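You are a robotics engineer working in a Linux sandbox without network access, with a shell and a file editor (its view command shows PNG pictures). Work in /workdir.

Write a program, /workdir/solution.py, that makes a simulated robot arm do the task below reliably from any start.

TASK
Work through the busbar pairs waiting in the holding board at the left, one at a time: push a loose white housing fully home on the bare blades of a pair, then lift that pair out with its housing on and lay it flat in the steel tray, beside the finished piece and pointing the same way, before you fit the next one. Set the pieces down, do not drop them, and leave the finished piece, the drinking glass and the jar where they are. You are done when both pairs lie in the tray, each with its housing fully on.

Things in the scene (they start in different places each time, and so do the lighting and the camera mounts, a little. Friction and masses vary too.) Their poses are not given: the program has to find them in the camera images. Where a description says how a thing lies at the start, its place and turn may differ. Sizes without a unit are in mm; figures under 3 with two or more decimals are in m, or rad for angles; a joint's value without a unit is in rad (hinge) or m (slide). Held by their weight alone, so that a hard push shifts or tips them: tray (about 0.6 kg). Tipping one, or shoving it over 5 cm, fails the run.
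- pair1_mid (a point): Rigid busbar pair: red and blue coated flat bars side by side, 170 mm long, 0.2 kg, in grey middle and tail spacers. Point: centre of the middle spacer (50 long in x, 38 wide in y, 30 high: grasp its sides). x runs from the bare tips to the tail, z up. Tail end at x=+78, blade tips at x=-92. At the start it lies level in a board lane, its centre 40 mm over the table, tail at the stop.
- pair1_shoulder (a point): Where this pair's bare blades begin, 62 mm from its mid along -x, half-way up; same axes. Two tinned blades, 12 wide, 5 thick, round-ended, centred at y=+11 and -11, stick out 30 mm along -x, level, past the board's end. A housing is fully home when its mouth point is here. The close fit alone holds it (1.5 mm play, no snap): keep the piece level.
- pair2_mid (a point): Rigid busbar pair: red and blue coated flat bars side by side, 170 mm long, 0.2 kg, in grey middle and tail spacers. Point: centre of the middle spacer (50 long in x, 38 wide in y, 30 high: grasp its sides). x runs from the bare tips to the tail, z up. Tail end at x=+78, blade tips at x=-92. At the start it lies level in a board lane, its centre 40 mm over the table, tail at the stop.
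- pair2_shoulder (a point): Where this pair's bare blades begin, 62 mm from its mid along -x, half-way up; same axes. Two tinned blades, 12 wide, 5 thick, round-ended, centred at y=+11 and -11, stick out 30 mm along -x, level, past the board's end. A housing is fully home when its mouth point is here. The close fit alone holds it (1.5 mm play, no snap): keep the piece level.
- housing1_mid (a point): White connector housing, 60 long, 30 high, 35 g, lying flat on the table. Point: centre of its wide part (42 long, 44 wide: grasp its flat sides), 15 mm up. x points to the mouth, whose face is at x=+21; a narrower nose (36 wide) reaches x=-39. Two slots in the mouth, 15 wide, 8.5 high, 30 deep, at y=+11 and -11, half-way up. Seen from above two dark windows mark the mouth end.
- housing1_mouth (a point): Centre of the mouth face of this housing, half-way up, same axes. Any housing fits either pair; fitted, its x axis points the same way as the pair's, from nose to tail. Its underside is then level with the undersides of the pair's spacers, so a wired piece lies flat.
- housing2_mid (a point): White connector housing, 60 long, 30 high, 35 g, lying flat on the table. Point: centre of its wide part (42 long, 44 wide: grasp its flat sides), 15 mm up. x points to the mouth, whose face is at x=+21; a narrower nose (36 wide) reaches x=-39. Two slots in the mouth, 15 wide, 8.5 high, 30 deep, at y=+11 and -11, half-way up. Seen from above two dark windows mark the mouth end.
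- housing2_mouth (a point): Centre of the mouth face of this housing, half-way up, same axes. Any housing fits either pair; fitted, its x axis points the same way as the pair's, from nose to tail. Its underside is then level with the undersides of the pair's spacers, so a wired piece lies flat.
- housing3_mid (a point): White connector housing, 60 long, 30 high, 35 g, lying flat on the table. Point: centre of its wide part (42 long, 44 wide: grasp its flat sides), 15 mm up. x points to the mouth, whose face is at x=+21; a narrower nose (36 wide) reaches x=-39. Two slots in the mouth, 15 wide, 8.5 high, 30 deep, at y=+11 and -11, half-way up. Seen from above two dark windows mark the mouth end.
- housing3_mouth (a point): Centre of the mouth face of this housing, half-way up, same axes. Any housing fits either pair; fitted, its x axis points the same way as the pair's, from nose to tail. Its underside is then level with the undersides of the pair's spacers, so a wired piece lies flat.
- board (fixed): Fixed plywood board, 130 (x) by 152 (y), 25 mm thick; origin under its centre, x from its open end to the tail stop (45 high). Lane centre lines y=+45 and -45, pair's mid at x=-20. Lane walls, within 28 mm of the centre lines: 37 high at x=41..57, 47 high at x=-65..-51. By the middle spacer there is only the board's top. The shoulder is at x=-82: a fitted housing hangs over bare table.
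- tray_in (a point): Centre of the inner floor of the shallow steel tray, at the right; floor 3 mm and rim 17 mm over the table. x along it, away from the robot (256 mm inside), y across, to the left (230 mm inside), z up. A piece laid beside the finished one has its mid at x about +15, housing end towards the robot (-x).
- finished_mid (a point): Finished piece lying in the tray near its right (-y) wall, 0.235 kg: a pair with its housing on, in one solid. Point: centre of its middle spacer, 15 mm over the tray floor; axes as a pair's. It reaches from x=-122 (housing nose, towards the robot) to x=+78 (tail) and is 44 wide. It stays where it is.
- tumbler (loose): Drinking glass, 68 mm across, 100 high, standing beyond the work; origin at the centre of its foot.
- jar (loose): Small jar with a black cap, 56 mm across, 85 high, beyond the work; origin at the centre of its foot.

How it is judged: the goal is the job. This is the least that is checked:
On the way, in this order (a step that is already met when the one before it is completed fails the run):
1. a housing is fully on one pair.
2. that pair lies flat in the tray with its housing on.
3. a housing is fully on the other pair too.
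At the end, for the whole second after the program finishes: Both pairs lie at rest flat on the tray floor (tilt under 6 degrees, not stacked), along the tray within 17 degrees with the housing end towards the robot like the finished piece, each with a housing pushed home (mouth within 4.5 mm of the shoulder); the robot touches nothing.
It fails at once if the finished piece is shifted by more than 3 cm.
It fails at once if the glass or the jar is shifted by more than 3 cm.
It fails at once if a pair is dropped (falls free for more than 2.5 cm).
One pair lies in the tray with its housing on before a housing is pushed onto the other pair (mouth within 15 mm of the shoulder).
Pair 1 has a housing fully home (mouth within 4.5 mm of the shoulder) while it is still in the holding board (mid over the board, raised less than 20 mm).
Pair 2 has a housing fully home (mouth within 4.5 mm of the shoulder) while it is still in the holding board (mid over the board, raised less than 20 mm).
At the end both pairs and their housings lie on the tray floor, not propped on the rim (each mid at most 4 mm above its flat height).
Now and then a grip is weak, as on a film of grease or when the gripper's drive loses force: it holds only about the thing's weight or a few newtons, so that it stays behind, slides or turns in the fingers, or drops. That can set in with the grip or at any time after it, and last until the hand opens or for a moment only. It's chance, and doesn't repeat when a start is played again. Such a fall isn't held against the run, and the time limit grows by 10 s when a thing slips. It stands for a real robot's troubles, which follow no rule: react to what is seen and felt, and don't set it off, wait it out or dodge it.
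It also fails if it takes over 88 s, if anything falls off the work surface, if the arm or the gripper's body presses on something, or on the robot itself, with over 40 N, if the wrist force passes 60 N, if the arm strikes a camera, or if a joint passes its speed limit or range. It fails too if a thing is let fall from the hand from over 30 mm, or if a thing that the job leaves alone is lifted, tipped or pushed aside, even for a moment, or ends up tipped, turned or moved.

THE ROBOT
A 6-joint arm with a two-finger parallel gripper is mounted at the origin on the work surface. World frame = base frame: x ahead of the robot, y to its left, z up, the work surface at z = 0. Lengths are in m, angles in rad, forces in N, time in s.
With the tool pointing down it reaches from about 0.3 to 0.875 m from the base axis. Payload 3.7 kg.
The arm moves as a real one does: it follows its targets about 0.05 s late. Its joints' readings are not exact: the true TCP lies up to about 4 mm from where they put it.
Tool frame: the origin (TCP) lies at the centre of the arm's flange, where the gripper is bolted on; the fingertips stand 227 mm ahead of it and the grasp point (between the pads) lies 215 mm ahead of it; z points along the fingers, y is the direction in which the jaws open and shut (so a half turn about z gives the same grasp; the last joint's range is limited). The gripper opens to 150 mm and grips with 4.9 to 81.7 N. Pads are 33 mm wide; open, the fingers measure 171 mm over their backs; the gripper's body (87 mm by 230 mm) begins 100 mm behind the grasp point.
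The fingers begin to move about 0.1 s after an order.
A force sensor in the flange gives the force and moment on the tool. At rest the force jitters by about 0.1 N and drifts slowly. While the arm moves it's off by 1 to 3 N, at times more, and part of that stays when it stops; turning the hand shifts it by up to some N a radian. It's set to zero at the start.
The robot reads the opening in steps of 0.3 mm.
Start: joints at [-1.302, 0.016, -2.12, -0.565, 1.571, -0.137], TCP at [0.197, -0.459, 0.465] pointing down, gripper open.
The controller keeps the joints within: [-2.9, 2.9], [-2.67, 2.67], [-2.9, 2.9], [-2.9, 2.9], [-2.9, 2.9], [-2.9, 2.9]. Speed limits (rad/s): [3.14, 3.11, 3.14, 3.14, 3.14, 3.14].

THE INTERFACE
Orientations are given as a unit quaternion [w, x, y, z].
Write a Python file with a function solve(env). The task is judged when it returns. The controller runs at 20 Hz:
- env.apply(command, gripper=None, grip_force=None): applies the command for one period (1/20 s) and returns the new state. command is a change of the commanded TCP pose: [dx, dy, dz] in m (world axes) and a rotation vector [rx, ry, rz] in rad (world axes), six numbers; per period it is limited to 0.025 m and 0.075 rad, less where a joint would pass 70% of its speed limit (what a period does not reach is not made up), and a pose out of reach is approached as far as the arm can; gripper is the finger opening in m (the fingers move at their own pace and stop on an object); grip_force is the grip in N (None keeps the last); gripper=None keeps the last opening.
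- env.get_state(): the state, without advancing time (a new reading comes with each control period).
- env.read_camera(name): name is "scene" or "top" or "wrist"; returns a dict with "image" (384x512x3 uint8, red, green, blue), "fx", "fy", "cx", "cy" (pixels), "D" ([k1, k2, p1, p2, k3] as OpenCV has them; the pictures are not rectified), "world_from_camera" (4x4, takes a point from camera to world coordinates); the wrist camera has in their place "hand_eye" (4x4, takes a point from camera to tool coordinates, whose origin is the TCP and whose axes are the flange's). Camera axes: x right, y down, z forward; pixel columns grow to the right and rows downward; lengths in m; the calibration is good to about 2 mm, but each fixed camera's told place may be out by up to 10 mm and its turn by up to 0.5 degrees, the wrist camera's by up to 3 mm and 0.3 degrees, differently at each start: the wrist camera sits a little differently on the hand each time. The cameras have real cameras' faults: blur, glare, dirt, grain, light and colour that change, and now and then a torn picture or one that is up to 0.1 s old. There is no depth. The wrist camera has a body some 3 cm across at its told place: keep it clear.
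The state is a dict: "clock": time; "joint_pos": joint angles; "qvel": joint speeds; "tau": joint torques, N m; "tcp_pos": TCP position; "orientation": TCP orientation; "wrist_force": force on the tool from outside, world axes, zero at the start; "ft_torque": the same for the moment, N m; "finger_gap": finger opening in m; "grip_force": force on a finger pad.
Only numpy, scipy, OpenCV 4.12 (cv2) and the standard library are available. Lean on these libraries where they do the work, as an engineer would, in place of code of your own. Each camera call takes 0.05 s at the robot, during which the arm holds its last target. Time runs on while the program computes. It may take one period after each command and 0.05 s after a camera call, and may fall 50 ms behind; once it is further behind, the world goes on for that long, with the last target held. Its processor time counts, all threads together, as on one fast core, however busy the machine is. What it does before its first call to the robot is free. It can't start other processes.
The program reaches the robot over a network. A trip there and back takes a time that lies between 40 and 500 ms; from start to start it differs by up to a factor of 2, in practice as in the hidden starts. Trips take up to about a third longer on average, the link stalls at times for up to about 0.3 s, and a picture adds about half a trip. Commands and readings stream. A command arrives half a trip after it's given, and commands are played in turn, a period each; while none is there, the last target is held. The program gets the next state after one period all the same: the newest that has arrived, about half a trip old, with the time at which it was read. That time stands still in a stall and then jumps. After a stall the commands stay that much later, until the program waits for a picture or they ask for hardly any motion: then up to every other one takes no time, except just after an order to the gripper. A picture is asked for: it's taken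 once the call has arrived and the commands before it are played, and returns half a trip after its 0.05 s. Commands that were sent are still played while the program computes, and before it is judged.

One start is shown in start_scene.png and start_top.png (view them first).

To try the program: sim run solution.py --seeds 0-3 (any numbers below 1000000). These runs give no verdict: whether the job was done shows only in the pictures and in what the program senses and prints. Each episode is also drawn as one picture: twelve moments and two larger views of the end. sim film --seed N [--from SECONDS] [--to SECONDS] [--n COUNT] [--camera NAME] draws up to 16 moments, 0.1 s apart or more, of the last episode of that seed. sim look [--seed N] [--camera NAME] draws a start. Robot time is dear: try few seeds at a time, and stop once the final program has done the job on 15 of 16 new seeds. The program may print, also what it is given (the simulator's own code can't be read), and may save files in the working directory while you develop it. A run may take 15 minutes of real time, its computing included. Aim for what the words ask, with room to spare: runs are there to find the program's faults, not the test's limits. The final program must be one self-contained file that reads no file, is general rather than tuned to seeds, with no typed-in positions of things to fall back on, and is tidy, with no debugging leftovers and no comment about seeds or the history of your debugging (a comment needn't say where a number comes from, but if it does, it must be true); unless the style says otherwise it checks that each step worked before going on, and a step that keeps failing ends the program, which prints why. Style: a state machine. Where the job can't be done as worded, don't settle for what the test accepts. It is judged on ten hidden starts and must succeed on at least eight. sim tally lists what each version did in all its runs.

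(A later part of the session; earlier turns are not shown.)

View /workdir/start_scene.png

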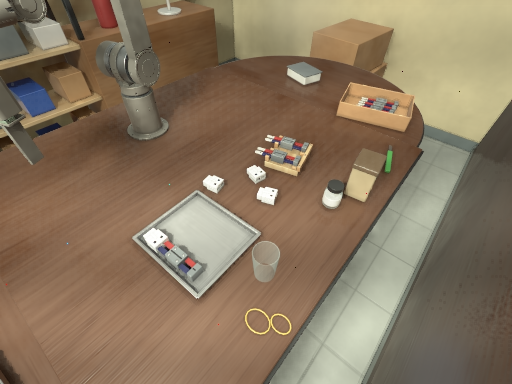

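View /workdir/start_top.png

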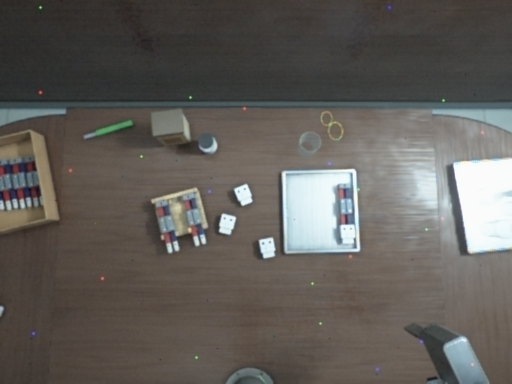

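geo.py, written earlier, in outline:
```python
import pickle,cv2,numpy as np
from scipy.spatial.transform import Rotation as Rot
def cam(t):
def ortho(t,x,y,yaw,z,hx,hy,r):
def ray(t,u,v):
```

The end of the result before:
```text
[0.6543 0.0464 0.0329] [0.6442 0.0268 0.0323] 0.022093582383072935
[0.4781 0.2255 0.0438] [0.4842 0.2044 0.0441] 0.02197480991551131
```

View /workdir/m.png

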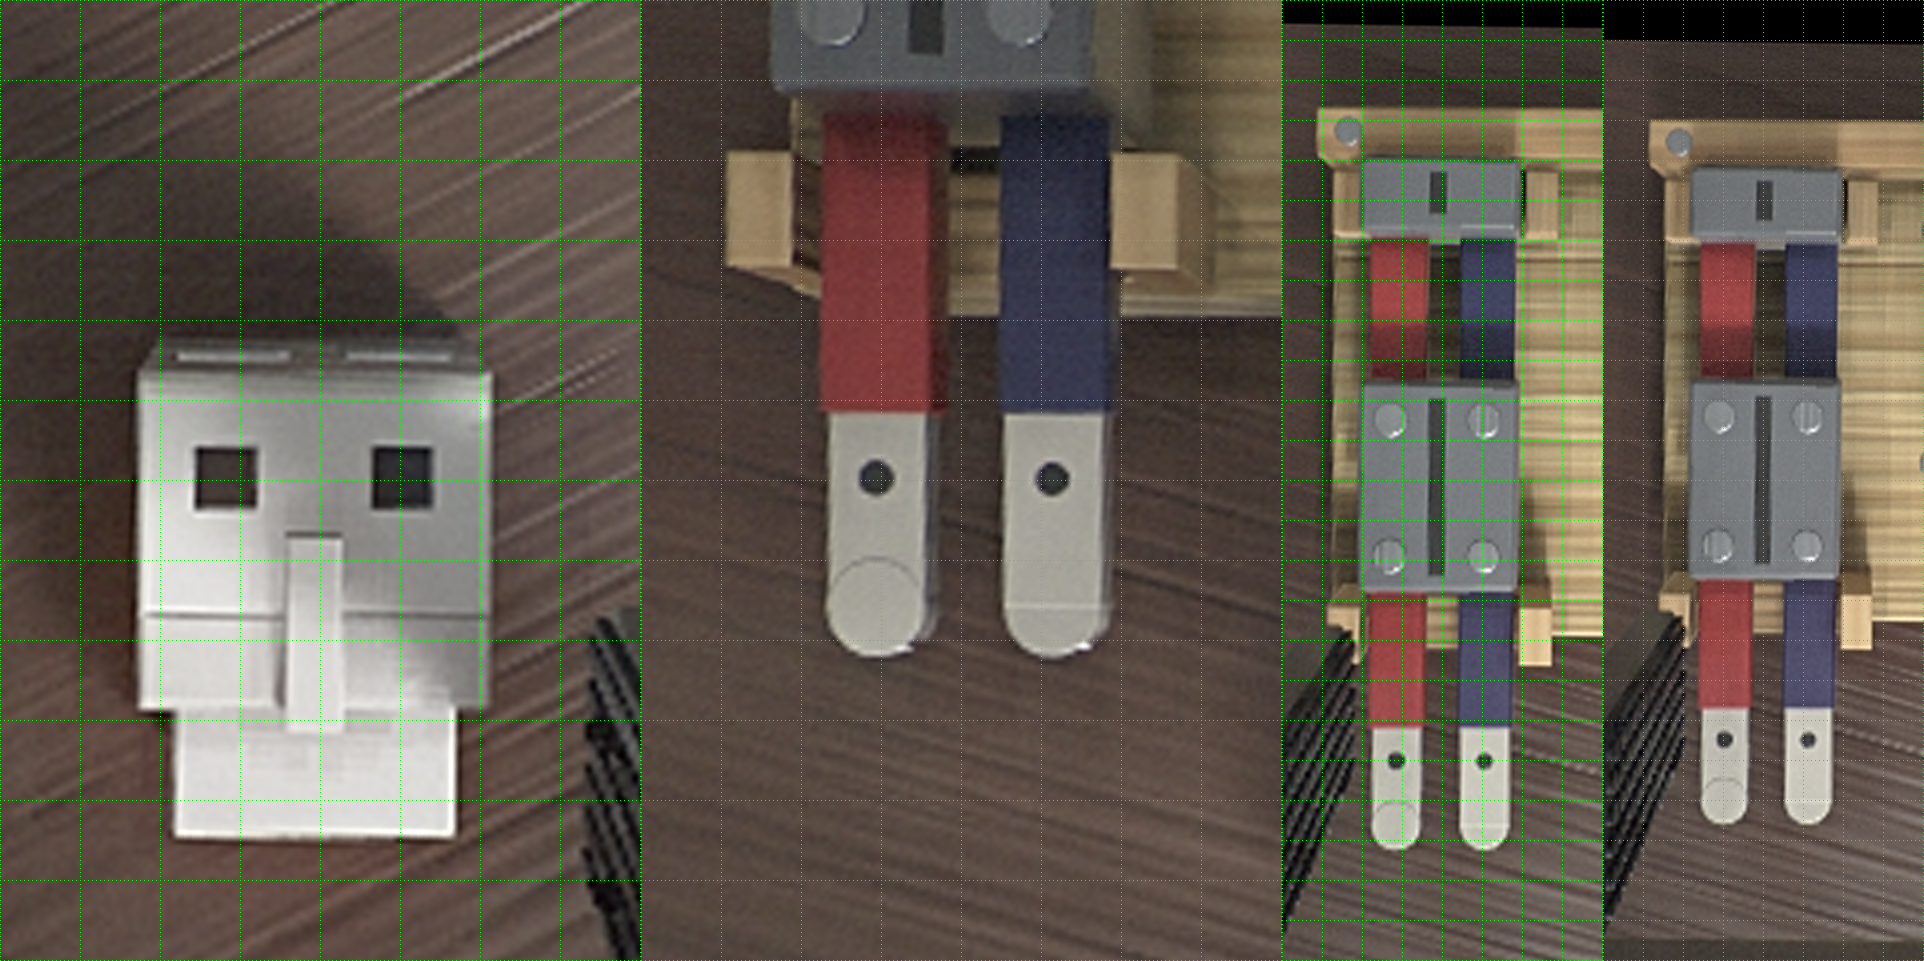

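```bash
cd /workdir; cat > g2.py <<'E'
from geo import *
np.set_printoptions(precision=4,suppress=True)
def bp(t,u,v,z):
    c,d=ray(t,u/2-.25,v/2-.25);return c+d*(z-c[2])/d[2]
C=np.array([bp('tray',u,v,.019) for u,v in [(300,62),(748,55),(719,518),(334,519)]]);print(C,np.linalg.norm(C-np.roll(C,1,0),axis=1))
m=C.mean(0);d=C[0]+C[1]-C[2]-C[3];yaw=np.arctan2(d[1],d[0])
cv2.imwrite('m.png',np.hstack([ortho('tray',*m[:2],yaw,z,.16,.14,.0003333333) for z in (.019,.035)]))
E
python3 g2.py
```

View /workdir/m.png

```text
[[ 0.7916 -0.1659  0.019 ]
 [ 0.7952 -0.4144  0.019 ]
 [ 0.5172 -0.4192  0.019 ]
 [ 0.5164 -0.168   0.019 ]] [0.2752 0.2485 0.2781 0.2512]
```

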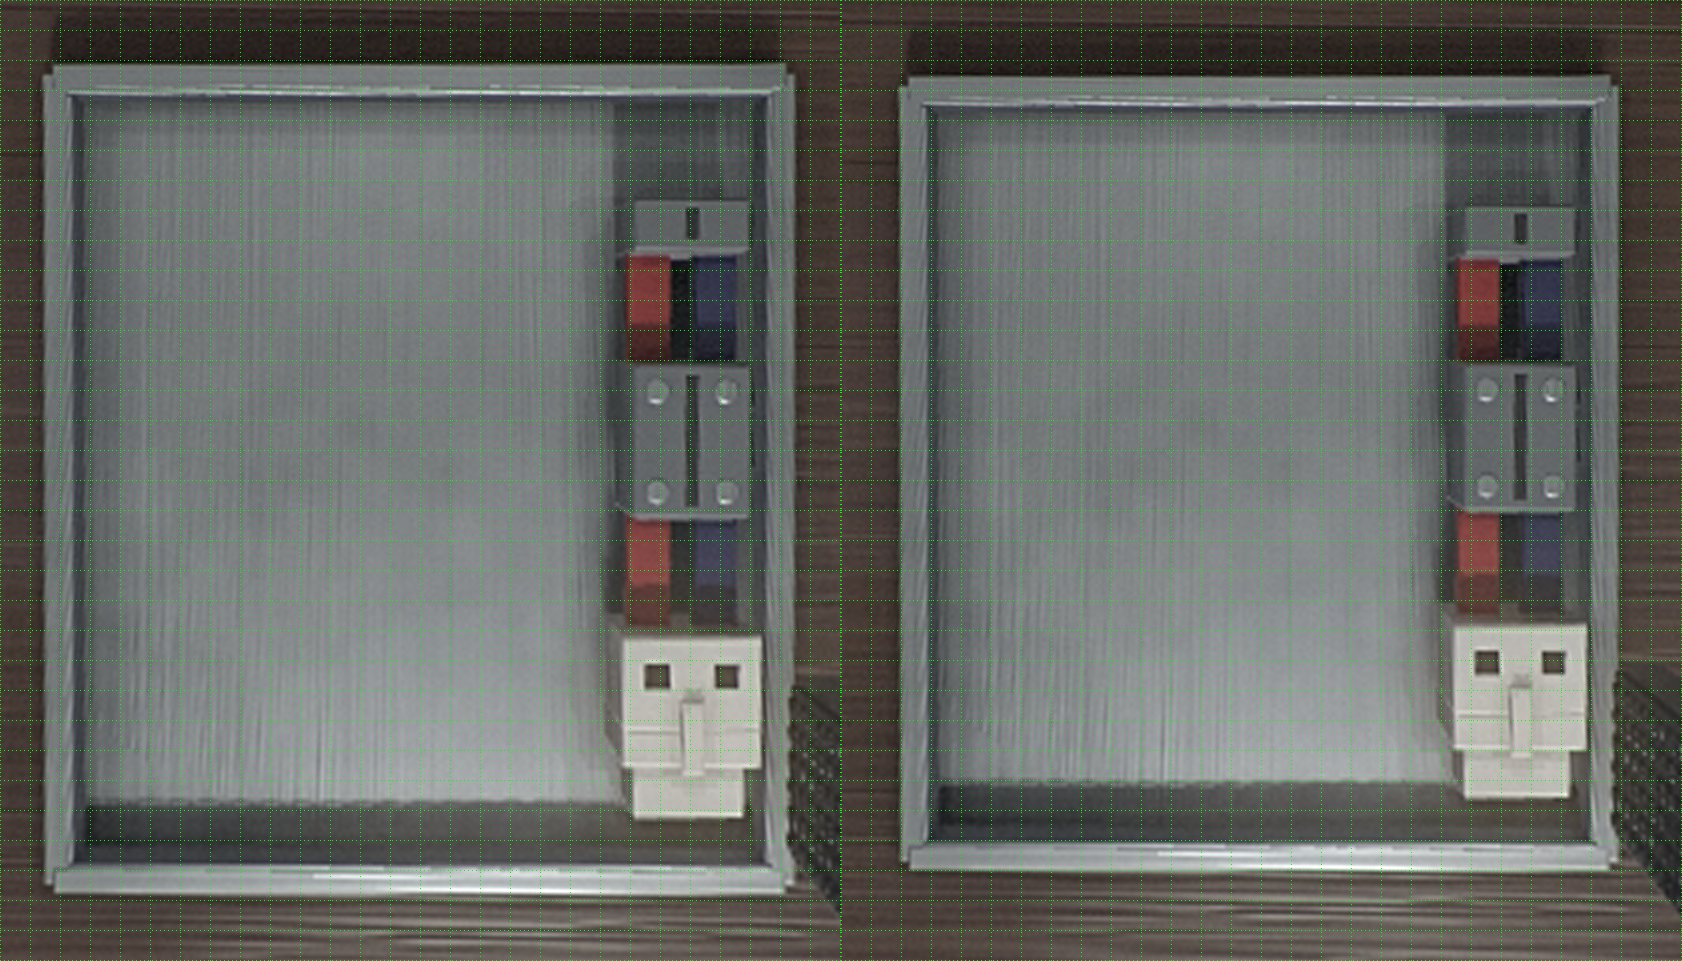

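```bash
cd /workdir; cat > part1.py <<'E'
"""Fit a housing on each busbar pair in the holding board and lay the pieces in the tray.

Things are found by template search in pictures rectified to a level plane, and then
measured by fitting their edges in the wrist camera's picture. The job itself is a state
machine (class Job) in which each state checks its own result.

Poses are 4x4 matrices in metres; the shapes of things are written in millimetres.
"""
from dataclasses import dataclass

import cv2
import numpy as np
from scipy.optimize import least_squares
from scipy.spatial.transform import Rotation

cv2.setNumThreads(1)

MM = 1e-3
DEG = np.pi / 180


# ---------------------------------------------------------------- poses

def pose(x=0.0, y=0.0, z=0.0, yaw=0.0):
    return rigid([x, y, z], Rotation.from_euler("z", yaw))


def rigid(position, rotation):
    T = np.eye(4)
    T[:3, :3], T[:3, 3] = rotation.as_matrix(), position
    return T


def shift(x=0.0, y=0.0, z=0.0):
    """A translation given in millimetres."""
    return pose(x * MM, y * MM, z * MM)


def inv(T):
    return np.linalg.inv(T)


def transform(T, points):
    return points @ T[:3, :3].T + T[:3, 3]


def yaw_of(T):
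    return np.arctan2(T[1, 0], T[0, 0])


def tilt_of(T):
    return np.arccos(np.clip(T[2, 2], -1, 1))


def level(T, z=None):
    """The same place and heading, level, and at height z if that is given."""
    return pose(T[0, 3], T[1, 3], T[2, 3] if z is None else z, yaw_of(T))


def spacing(A, B):
    return np.linalg.norm(A[:2, 3] - B[:2, 3])


def difference(A, B):
    """The translation and rotation vector, in world axes, that take pose A to pose B."""
    turn = Rotation.from_matrix(B[:3, :3] @ A[:3, :3].T)
    return np.r_[B[:3, 3] - A[:3, 3], turn.as_rotvec()]


def displaced(T, change):
    """The inverse of difference()."""
    moved = np.eye(4)
    moved[:3, :3] = cv2.Rodrigues(np.array(change[3:], float))[0] @ T[:3, :3]
    moved[:3, 3] = T[:3, 3] + change[:3]
    return moved


# The "hand" frame has its origin at the grasp point and z up when the tool points down.
TOOL_FROM_HAND = rigid([0, 0, 0.215], Rotation.from_euler("x", np.pi))


# ---------------------------------------------------------------- what things look like

BRIGHT, RED, BLUE = range(3)
CHANNEL_MIX = np.float32([[1 / 3, 1 / 3, 1 / 3], [1, -1, 0], [-1, 0, 1]])


def edge(start, end, z, channel, sign=1, wall=0.0, step=2.0):
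    """Samples along a level edge that has its face on the left, seen from above.

    sign is +1 if the face is stronger in the channel than what surrounds it. wall is the
    depth of a side of the same colour, which takes over the outline when it is in view;
    NaN marks a side of unknown shade, which spoils the edge when it is in view.
    Row: x, y, z, outward normal x and y, wall, channel, sign.
    """
    start, end = np.array(start, float), np.array(end, float)
    length = np.linalg.norm(end - start)
    along = (end - start) / length
    count = max(1, round(length / step))
    return [[*(start + along * length * (i + 0.5) / count), z, along[1], -along[0], wall, channel, sign]
            for i in range(count)]


def sides(x0, x1, y, half_width, *args, **kwargs):
    return (edge((x0, y - half_width), (x1, y - half_width), *args, **kwargs)
            + edge((x1, y + half_width), (x0, y + half_width), *args, **kwargs))


def box(x0, x1, y, half_width, z, channel, sign, trim=1.0, step=2.0):
    reach = half_width - trim
    return (sides(x0 + trim, x1 - trim, y, half_width, z, channel, sign, step=step)
            + edge((x1, y - reach), (x1, y + reach), z, channel, sign, step=step)
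            + edge((x0, y + reach), (x0, y - reach), z, channel, sign, step=step))


def arc(x, y, radius, degrees, z, sign):
    return [[x + radius * np.cos(a), y + radius * np.sin(a), z, np.cos(a), np.sin(a), 0, BRIGHT, sign]
            for a in np.radians(degrees)]


def pair_edges():
    rows = box(-22, 22, 0, 2, 15, BRIGHT, -1) + box(65, 75, 0, 2, 15, BRIGHT, -1)
    for y, channel in ((11, RED), (-11, BLUE)):
        rows += sides(-58, -30, y, 6.5, 4.5, channel, wall=9) + sides(32, 56, y, 6.5, 4.5, channel, wall=9)
        for x, sense in ((-25, 1), (25, -1), (62, 1)):
            rows += edge((x, y + 4 * sense), (x, y - 4 * sense), 15, channel, -1, wall=10.5)
    return rows


def blade_edges():
    rows = []
    for y, channel in ((11, RED), (-11, BLUE)):
        rows += sides(-85, -64, y, 6, 2.5, BRIGHT, wall=np.nan)
        rows += arc(-86, y, 6, range(120, 241, 20), 2.5, 1) + arc(-70, y, 2.2, range(0, 360, 45), 2.5, -1)
        rows += edge((-62, y + 5), (-62, y - 5), 4.5, channel)
    return rows


def housing_edges():
    rows = sides(-19, 19, 0, 22, 15, BRIGHT, wall=np.nan, step=3)
    rows += sides(-37, -25, 0, 18, 11, BRIGHT, wall=np.nan, step=3)
    rows += edge((21, -19), (21, 19), 15, BRIGHT, wall=np.nan, step=4)
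    rows += edge((-39, 16), (-39, -16), 11, BRIGHT, wall=np.nan, step=3)
    for y in (11, -11):
        rows += box(3.5, 11.5, y, 4, 15, BRIGHT, -1, step=1.2)
    return rows


@dataclass
class Model:
    edges: np.ndarray   # rows as edge() makes them
    plane: float        # height, in the thing's frame, at which its template is drawn
    extent: tuple       # the template's half length and half width
    patches: list       # (x0, x1, y0, y1, colour), painted in turn on the colour of the table

    def template(self, cell):
        """The thing from above, x to the right, in cells of the given size."""
        fine = 4
        nx, ny = (fine * (2 * int(half / cell) + 1) for half in self.extent)
        x, y = np.meshgrid(*((np.arange(n) - (n - 1) / 2) * cell / fine for n in (nx, ny)))
        picture = np.full((ny, nx, 3), WOOD, np.float32)
        for x0, x1, y0, y1, colour in self.patches:
            picture[(x > x0) & (x < x1) & (y > y0) & (y < y1)] = colour
        return appearance(cv2.resize(picture, (nx // fine, ny // fine), interpolation=cv2.INTER_AREA))


def appearance(picture):
    """Log brightness and log colour ratios: a change of light only adds to them."""
    mix = np.float32([[0.15, 0.15, 0.15], [1, -1, 0], [0, -1, 1]])
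    return cv2.transform(np.log(picture.astype(np.float32) + 20), mix)


WOOD, WHITE, STEEL, GREY, DARK = (90, 70, 62), (225, 220, 215), (140, 145, 148), (100, 105, 110), (50, 48, 48)
PAIR_PATCHES = [(-80, 80, -20, 20, (85, 78, 70)), (-62, 62, 4.5, 17.5, (150, 50, 55)),
                (-62, 62, -17.5, -4.5, (50, 50, 95)), (-25, 25, -19, 19, GREY), (62, 78, -19, 19, GREY),
                (-80, -62, -17, 17, STEEL)]
PAIR = Model(np.array(pair_edges()), 6, (72, 18), PAIR_PATCHES)
BARE_PAIR = Model(np.array(pair_edges() + blade_edges()), 6, (72, 18), PAIR_PATCHES)
HOUSING = Model(np.array(housing_edges()), 15, (46, 29),
                [(-21, 21, -22, 22, WHITE), (-39, 0, -18, 18, WHITE),
                 (3.5, 11.5, 7, 15, DARK), (3.5, 11.5, -15, -7, DARK)])
TRAY = Model(np.array(box(-138, 138, 0, 125, 14, BRIGHT, 1, trim=10, step=8)
                      + box(-138, 138, 0, 125, 14, BLUE, 1, trim=10, step=8)),
             14, (152, 139), [(-138, 138, -125, 125, STEEL)])


# ---------------------------------------------------------------- seeing

@dataclass
class Fit:
    pose: np.ndarray
    support: float      # the share of the visible edge samples that lie on an edge in the picture

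    @property
    def good(self):
        return self.support > 0.6


class View:
    """One picture with its calibration; hand and gap are given for the wrist camera."""

    def __init__(self, shot, camera, hand=None, gap=None):
        self.image = cv2.medianBlur(shot["image"], 3) if hand is None else shot["image"]
        self.K = np.array([[shot["fx"], 0, shot["cx"]], [0, shot["fy"], shot["cy"]], [0, 0, 1]])
        self.D = np.asarray(shot["D"], float)
        self.camera, self.from_world, self.hand = camera, inv(camera), hand
        self.channels = cv2.GaussianBlur(cv2.transform(self.image.astype(np.float32), CHANNEL_MIX), (0, 0), 0.7)
        self.clear = np.ones(self.image.shape[:2], np.uint8)
        if hand is not None:
            self._mask_gripper(gap / MM / 2)

    def _mask_gripper(self, half_gap):
        def pixels(corners):
            return self.project(transform(self.hand, np.array(corners) * MM)).round().astype(np.int32)

        self.clear[pixels([(18, 0, 100)])[0, 1]:] = 0
        for side in (1, -1):
            finger = [(x, side * (half_gap + y), z)
                      for x in (-18, 19) for y, z in ((-2, -13), (12, -13), (-2, 100), (22, 100))]
            cv2.fillConvexPoly(self.clear, cv2.convexHull(pixels(finger)), 0)

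    def project(self, points):
        local = transform(self.from_world, points)
        return cv2.projectPoints(local, np.zeros(3), np.zeros(3), self.K, self.D)[0].reshape(-1, 2)

    def sees(self, pixels):
        return cv2.remap(self.clear, np.float32(pixels).reshape(-1, 1, 2), None, cv2.INTER_NEAREST).ravel() > 0

    def _rectified(self, centre, z, half, cell):
        """The level plane z around centre, 2 * half + 1 cells square, x to the right and y down."""
        ray_from_cell = self.from_world[:3] @ np.array(
            [[cell, 0, centre[0] - half * cell], [0, cell, centre[1] - half * cell], [0, 0, z], [0, 0, 1]])
        size = (2 * half + 1,) * 2
        grid, _ = cv2.initUndistortRectifyMap(self.K, self.D, inv(ray_from_cell), np.eye(3), size, cv2.CV_32FC2)
        flat = cv2.remap(cv2.GaussianBlur(self.image, (0, 0), 0.6), grid, None, cv2.INTER_LINEAR)
        seen = cv2.remap(self.clear, grid, None, cv2.INTER_NEAREST) > 0
        flat[~seen] = np.median(flat[seen], axis=0) if seen.any() else 0
        return appearance(flat)

    def search(self, model, centre, radius, z, yaws, count=1, cell=3.0, apart=0.04):
        """The best matches, as (score, pose), for a level thing at height z near centre."""
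        template = model.template(cell)
        cell *= MM
        span = int(radius / cell)
        half = span + int(np.hypot(*model.extent) * MM / cell) + 1
        flat = self._rectified(centre, z + model.plane * MM, half, cell)
        size = np.array(template.shape[1::-1]) + 2 * span
        offsets = np.stack(np.meshgrid(*[np.arange(-span, span + 1) * cell] * 2), -1)
        beyond = np.linalg.norm(offsets, axis=-1) > radius
        matches = []
        for yaw in yaws:
            turn = pose(yaw=yaw)[:2, :2]
            turned = cv2.warpAffine(flat, np.c_[turn, half - turn @ (size - 1) / 2], tuple(size),
                                    flags=cv2.INTER_LINEAR | cv2.WARP_INVERSE_MAP, borderMode=cv2.BORDER_REPLICATE)
            scores = cv2.matchTemplate(turned, template, cv2.TM_CCOEFF_NORMED)
            scores[beyond] = -1
            for _ in range(count):
                _, score, _, at = cv2.minMaxLoc(scores)
                matches.append((score, *(centre[:2] + turn @ offsets[at[::-1]]), z, yaw))
                cv2.circle(scores, at, int(apart / cell), -1, cv2.FILLED)
        best = []
        for match in sorted(matches, reverse=True):
            if all(np.hypot(match[1] - other[1], match[2] - other[2]) > apart for other in best):
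                best.append(match)
        return [(score, pose(*place)) for score, *place in best[:count]]

    def _find_edges(self, model, T, reach):
        """Pairs the visible edge samples with the strongest step within reach pixels across them."""
        rows = model.edges
        points, outward = rows[:, :3] * MM, np.c_[rows[:, 3:5], np.zeros(len(rows))]
        to_eye = (inv(T) @ self.camera)[:3, 3] - points
        side_in_view = np.sum(to_eye * outward, axis=1) / to_eye[:, 2] > 0.02
        points[:, 2] -= np.where(side_in_view, np.nan_to_num(rows[:, 5]), 0) * MM
        pixels = self.project(transform(T, points))
        tangent = self.project(transform(T, points + np.cross([0, 0, MM], outward))) - pixels
        normal = np.c_[-tangent[:, 1], tangent[:, 0]] / np.linalg.norm(tangent, axis=1, keepdims=True)
        use = (~(side_in_view & np.isnan(rows[:, 5]))
               & self.sees(pixels + normal) & self.sees(pixels - normal))
        if use.sum() < 25:
            return None
        rows, points, pixels, normal = rows[use], points[use], pixels[use], normal[use]
        steps = np.arange(-reach - 1, reach + 1.01, 0.5)
        lines = np.float32(pixels[:, None] + steps[:, None] * normal[:, None])
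        index = np.arange(len(rows))
        profile = cv2.remap(self.channels, lines, None, cv2.INTER_CUBIC, borderMode=cv2.BORDER_REPLICATE)
        profile = profile[index, :, rows[:, 6].astype(int)] * rows[:, 7:8]
        fall, steps = profile[:, :-2] - profile[:, 2:], steps[1:-1]
        at = 1 + np.argmax((fall * np.exp(-0.5 * (steps / reach) ** 2))[:, 1:-1], axis=1)
        before, peak, after = (fall[index, at + i] for i in (-1, 0, 1))
        between = np.clip(0.5 * (after - before) / np.maximum(2 * peak - before - after, 1e-6), -1, 1)
        found = pixels + normal * (steps[at] + 0.5 * between)[:, None]
        return points, found, normal, np.clip((peak - 2) / 8, 0, 1)

    def fit(self, model, guess, height_play=4 * MM, tilt_play=0.2 * DEG, reaches=(6, 3, 2)):
        """Fits the model's edges; height and tilt are held near the guess within the given play."""
        stiffness = 1 / np.array([0.05, 0.05, height_play, tilt_play, tilt_play, 1.0])
        change = np.zeros(6)
        for reach in reaches:
            matched = self._find_edges(model, displaced(guess, change), reach)
            if matched is None:
                return Fit(guess, 0.0)
            points, found, normal, weight = matched

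            def misses(change):
                return np.sum((self.project(transform(displaced(guess, change), points)) - found) * normal, axis=1)

            def residuals(change):
                softened = np.arcsinh(misses(change) * 6 / reach) * reach / 6
                return np.r_[softened * weight, change * stiffness]

            change = least_squares(residuals, change, method="lm", x_scale=[MM] * 3 + [DEG] * 3,
                                   ftol=1e-3, max_nfev=40).x
        return Fit(displaced(guess, change), np.mean((np.abs(misses(change)) < 0.8) & (weight > 0.15)))

    def locate(self, model, guess, radius, yaw_play, cell=2.0):
        """Searches near the guess and fits the best match."""
        yaw_step = 3 / model.extent[0]
        count = round(yaw_play / yaw_step)
        yaws = yaw_of(guess) + yaw_step * np.arange(-count, count + 1)
        (_, match), = self.search(model, guess[:3, 3], radius, guess[2, 3], yaws, cell=cell)
        return self.fit(model, match)
E
cat > t1.py <<'E'
from part1 import *
import pickle,time
np.set_printoptions(precision=4,suppress=True)
o={t:(c,s) for t,n,c,s in pickle.load(open('d/p1.pkl','rb'))}
def mk(c,s):
    if 'hand_eye' not in c: return View(c,c['world_from_camera'])
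    T=rigid(s['tcp_pos'],Rotation.from_quat(s['orientation'],scalar_first=True))
    return View(c,T@c['hand_eye'],T@TOOL_FROM_HAND,s['finger_gap'])
def fmt(T): return '(%.1f %.1f %.1f | %.2f %.2f %.2f)'%(*(T[:3,3]*1e3),*Rotation.from_matrix(T[:3,:3]).as_euler('ZYX',degrees=True))
def draw(v,fits,k=3):
    I=v.image[...,::-1].copy();I[v.clear==0]//=2;I=cv2.resize(I,None,fx=k,fy=k,interpolation=cv2.INTER_CUBIC)
    for m,T in fits:
        r=v._find_edges(m,T,2)
        if r is None: continue
        for p,f,w in zip(v.project(transform(T,r[0])),r[1],r[3]):
            cv2.circle(I,tuple(((p+.5)*k).astype(int)),1,(0,255,0) if np.linalg.norm(p-f)<.8 and w>.15 else (255,0,255),-1)
    return I
if __name__=='__main__':
    top=o['top'][0]
    for f in ['start_top.png']+[f'pics/look_{i}.png' for i in range(1,7)]:
        c=dict(top);c['image']=cv2.imread(f)[...,::-1].copy();v=mk(c,None);t=time.process_time()
        r=v.search(PAIR,np.array([.58,0]),.42,.03,np.arange(-40,41,4)*DEG,count=5,cell=3.5)
        print(f,round(time.process_time()-t,3));[print('  ',round(s,2),fmt(T)) for s,T in r]
        r=v.search(HOUSING,np.array([.58,0]),.25,.015,np.arange(-180,180,15)*DEG,count=5,cell=3.5)
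        [print('   H',round(s,2),fmt(T)) for s,T in r]
    ims=[]
    for t in ['over','h10','h05','b16','b09','ins','tray']:
        v=mk(*o[t]);fits=[];print(t);t0=time.process_time()
        for s,T in v.search(HOUSING,v.hand[:3,3],.25,.015,np.arange(-180,180,12)*DEG,count=4):
            f=v.fit(HOUSING,T);print('  H',round(s,2),fmt(f.pose),round(f.support,2));fits+=[(HOUSING,f.pose)]*int(s>.6)
        print(time.process_time()-t0);t0=time.process_time()
        if t=='tray':
            f=v.locate(TRAY,pose(.645,-.28,.003),.04,.15,4);print('  T',fmt(f.pose),f.support);fits+=[(TRAY,f.pose)]
            f=v.locate(PAIR,f.pose@shift(15,-85,15),.03,.15);print('  F',fmt(f.pose),f.support);fits+=[(PAIR,f.pose)]
        elif t[0]!='h':
          for y in (0,-90):
            g=pose(.5485,.234,.04,.275)@shift(0,y)
            f=v.locate(BARE_PAIR,g,.02,.1) if t!='ins' else v.fit(BARE_PAIR,g);print('  P',fmt(f.pose),fmt(f.pose@shift(-80)),f.support);fits+=[(BARE_PAIR,f.pose)]
        print(time.process_time()-t0)
        ims.append(draw(v,fits,2))
    cv2.imwrite('m.png',np.vstack([np.hstack([ims[0],ims[2]]),np.hstack([ims[5],ims[6]])]))
E
OPENBLAS_NUM_THREADS=1 python3 t1.py
```

View /workdir/m.png

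```text
start_top.png 0.198
   0.75 (558.2 190.4 30.0 | 16.00 0.00 0.00)
   0.75 (585.0 -322.4 30.0 | 4.00 0.00 0.00)
   0.75 (539.8 279.8 30.0 | 16.00 0.00 0.00)
   0.48 (472.2 170.3 30.0 | 12.00 0.00 0.00)
   0.47 (623.9 303.9 30.0 | 16.00 0.00 0.00)
   H 0.88 (543.1 78.7 15.0 | -15.00 0.00 0.00)
   H 0.86 (463.7 -52.9 15.0 | 15.00 0.00 0.00)
   H 0.85 (639.0 23.1 15.0 | 15.00 0.00 0.00)
   H 0.62 (457.5 -129.5 15.0 | 90.00 0.00 0.00)
   H 0.62 (565.1 177.2 15.0 | -75.00 0.00 0.00)
pics/look_1.png 0.194
   0.74 (541.8 247.6 30.0 | 16.00 0.00 0.00)
   0.73 (566.9 160.1 30.0 | 16.00 0.00 0.00)
   0.7 (660.5 -360.5 30.0 | 0.00 0.00 0.00)
   0.48 (748.0 -360.5 30.0 | 0.00 0.00 0.00)
   0.46 (489.2 126.1 30.0 | 28.00 0.00 0.00)
   H 0.85 (633.2 50.1 15.0 | -30.00 0.00 0.00)
   H 0.85 (646.9 -61.4 15.0 | -15.00 0.00 0.00)
   H 0.83 (443.9 42.1 15.0 | -135.00 0.00 0.00)
   H 0.73 (760.9 -95.6 15.0 | 75.00 0.00 0.00)
   H 0.65 (795.6 101.3 15.0 | -75.00 0.00 0.00)
pics/look_2.png 0.19
   0.76 (569.2 199.5 30.0 | -8.00 0.00 0.00)
   0.72 (554.0 -321.0 30.0 | -4.00 0.00 0.00)
   0.69 (585.3 289.1 30.0 | -8.00 0.00 0.00)
   0.53 (639.7 -330.0 30.0 | -8.00 0.00 0.00)
   0.45 (650.5 175.5 30.0 | -24.00 0.00 0.00)
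   H 0.9 (447.1 20.2 15.0 | 30.00 0.00 0.00)
   H 0.88 (545.0 73.5 15.0 | 0.00 0.00 0.00)
   H 0.87 (679.4 -48.4 15.0 | -15.00 0.00 0.00)
   H 0.64 (800.5 115.2 15.0 | 120.00 0.00 0.00)
   H 0.59 (654.9 -139.6 15.0 | -15.00 0.00 0.00)
pics/look_3.png 0.192
   0.8 (565.1 -363.8 30.0 | -4.00 0.00 0.00)
   0.73 (565.2 262.1 30.0 | 4.00 0.00 0.00)
   0.73 (568.0 171.1 30.0 | 4.00 0.00 0.00)
   0.52 (650.0 -364.0 30.0 | 0.00 0.00 0.00)
   0.48 (478.5 -360.5 30.0 | 0.00 0.00 0.00)
   H 0.9 (506.3 -8.9 15.0 | 15.00 0.00 0.00)
   H 0.88 (696.4 -92.8 15.0 | -15.00 0.00 0.00)
   H 0.86 (639.4 9.9 15.0 | 45.00 0.00 0.00)
   H 0.67 (766.4 55.1 15.0 | 120.00 0.00 0.00)
   H 0.6 (665.2 -182.3 15.0 | -15.00 0.00 0.00)
pics/look_4.png 0.192
   0.77 (503.0 -294.0 30.0 | 0.00 0.00 0.00)
   0.73 (618.3 331.8 30.0 | -12.00 0.00 0.00)
   0.73 (599.4 242.8 30.0 | -12.00 0.00 0.00)
   0.54 (587.0 -294.0 30.0 | 0.00 0.00 0.00)
   0.46 (533.2 345.9 30.0 | -8.00 0.00 0.00)
   H 0.9 (484.4 -22.0 15.0 | 15.00 0.00 0.00)
   H 0.88 (664.1 69.3 15.0 | 45.00 0.00 0.00)
   H 0.88 (636.9 -22.3 15.0 | 45.00 0.00 0.00)
   H 0.64 (775.7 109.0 15.0 | 120.00 0.00 0.00)
   H 0.59 (596.8 -113.2 15.0 | -15.00 0.00 0.00)
pics/look_5.png 0.189
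   0.76 (572.9 249.6 30.0 | -4.00 0.00 0.00)
   0.75 (668.6 -264.0 30.0 | 4.00 0.00 0.00)
   0.73 (579.5 343.9 30.0 | -4.00 0.00 0.00)
   0.51 (381.7 -346.3 30.0 | 12.00 0.00 0.00)
   0.48 (751.5 -259.0 30.0 | 0.00 0.00 0.00)
   H 0.85 (595.6 71.9 15.0 | -15.00 0.00 0.00)
   H 0.84 (688.2 25.3 15.0 | -15.00 0.00 0.00)
   H 0.83 (446.4 49.5 15.0 | 45.00 0.00 0.00)
   H 0.67 (796.3 112.3 15.0 | 105.00 0.00 0.00)
   H 0.64 (741.0 -63.0 15.0 | 0.00 0.00 0.00)
pics/look_6.png 0.193
   0.77 (633.4 -312.0 30.0 | 4.00 0.00 0.00)
   0.72 (566.0 325.5 30.0 | 0.00 0.00 0.00)
   0.7 (562.5 238.0 30.0 | 0.00 0.00 0.00)
   0.49 (721.4 -301.8 30.0 | 8.00 0.00 0.00)
   0.47 (648.6 315.3 30.0 | -16.00 0.00 0.00)
   H 0.89 (520.6 44.5 15.0 | 45.00 0.00 0.00)
   H 0.87 (641.9 71.8 15.0 | -45.00 0.00 0.00)
   H 0.86 (647.6 -18.1 15.0 | -15.00 0.00 0.00)
   H 0.64 (736.6 134.8 15.0 | 120.00 0.00 0.00)
   H 0.6 (489.0 -136.5 15.0 | 90.00 0.00 0.00)
over
  H 0.91 (658.4 -71.3 15.0 | -8.60 0.00 -0.01) 0.97
  H 0.91 (642.4 39.3 15.8 | -27.16 0.00 -0.00) 1.0
  H 0.91 (462.2 46.3 17.2 | 49.30 0.02 0.00) 1.0
  H 0.64 (376.2 -34.5 14.4 | -179.94 0.01 -0.00) 0.33
0.1393031279999999
  P (548.0 236.1 37.0 | 15.88 0.03 0.01) (471.0 214.2 37.0 | 15.88 0.03 0.01) 0.7906976744186046
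  P (573.4 148.0 40.0 | 15.78 0.03 0.02) (496.4 126.2 40.1 | 15.78 0.03 0.02) 0.9462809917355371
0.031833573999999754
h10
  H 0.93 (658.5 -68.9 17.4 | -8.68 0.01 -0.00) 1.0
  H 0.92 (642.9 40.8 17.1 | -26.96 0.02 0.00) 1.0
  H 0.69 (463.3 -115.1 14.4 | -88.49 -0.00 0.01) 0.34
  H 0.62 (665.1 -181.1 15.0 | 0.72 0.00 0.00) 0.11
0.14429238100000008
1.7500000000225668e-06
h05
  H 0.92 (658.6 -69.1 17.5 | -8.76 0.01 -0.00) 1.0
  H 0.89 (643.0 40.6 17.2 | -27.04 0.02 -0.00) 1.0
  H 0.7 (513.3 -88.4 16.7 | -94.38 0.00 -0.01) 0.37
  H 0.56 (558.1 -47.4 15.2 | 108.54 0.00 -0.00) 0.33
0.14170461899999998
1.4500000000694513e-06
b16
  H 0.91 (641.5 37.9 14.8 | -27.39 0.01 -0.01) 0.99
  H 0.52 (628.8 208.4 17.2 | 6.03 0.00 -0.00) 0.32
  H 0.52 (524.6 0.4 15.1 | 156.01 -0.00 0.00) 0.13
  H 0.51 (561.1 80.5 14.7 | 151.24 -0.00 0.00) 0.27
0.15083841600000003
  P (547.4 234.1 39.6 | 15.77 -0.00 0.01) (470.4 212.3 39.6 | 15.77 -0.00 0.01) 0.8810572687224669
  P (571.2 145.9 37.6 | 15.67 0.00 -0.06) (494.2 124.3 37.6 | 15.67 0.00 -0.06) 0.8405797101449275
0.03146159400000004
b09
  H 0.8 (642.7 37.7 15.3 | -27.11 0.01 -0.01) 1.0
  H 0.61 (464.3 158.8 15.1 | -169.35 -0.00 -0.00) 0.45
  H 0.55 (512.0 440.0 15.0 | -84.00 0.00 0.00) 0.0
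  H 0.55 (648.2 402.0 15.0 | -168.00 0.00 0.00) 0.0
0.12432434599999986
  P (548.6 234.5 42.1 | 15.82 0.03 0.01) (471.6 212.7 42.2 | 15.82 0.03 0.01) 0.8783783783783784
  P (572.7 146.2 38.0 | 15.64 0.01 -0.05) (495.6 124.6 38.0 | 15.64 0.01 -0.05) 0.8355263157894737
0.03023259300000003
ins
  H 0.9 (461.7 45.7 16.6 | 49.00 0.03 0.01) 1.0
  H 0.5 (488.3 331.1 15.0 | -84.00 0.00 0.00) 0.0
  H 0.5 (310.6 260.5 15.0 | 12.00 0.00 0.00) 0.0
  H 0.49 (402.7 117.8 12.4 | 86.40 0.00 -0.01) 0.38
0.12432172500000016
  P (548.8 233.7 40.9 | 15.73 0.02 -0.02) (471.8 212.1 40.9 | 15.73 0.02 -0.02) 0.8195488721804511
  P (573.4 146.8 43.0 | 15.65 0.01 -0.01) (496.3 125.3 43.0 | 15.65 0.01 -0.01) 0.9361702127659575
0.01646800199999987
tray
  H 0.83 (658.1 -71.0 17.3 | -7.72 0.01 -0.00) 1.0
  H 0.73 (587.3 -379.5 18.2 | 0.48 0.02 -0.00) 1.0
  H 0.62 (767.7 -189.2 14.8 | 91.06 0.00 -0.00) 0.54
  H 0.61 (770.2 -330.6 15.6 | 0.93 -0.00 -0.00) 0.54
0.13802138600000013
  T (655.5 -291.6 5.3 | 0.74 0.02 -0.01) 0.9070796460176991
  F (669.9 -379.0 16.4 | 0.62 0.01 -0.03) 0.7912087912087912
0.05652843400000007
```

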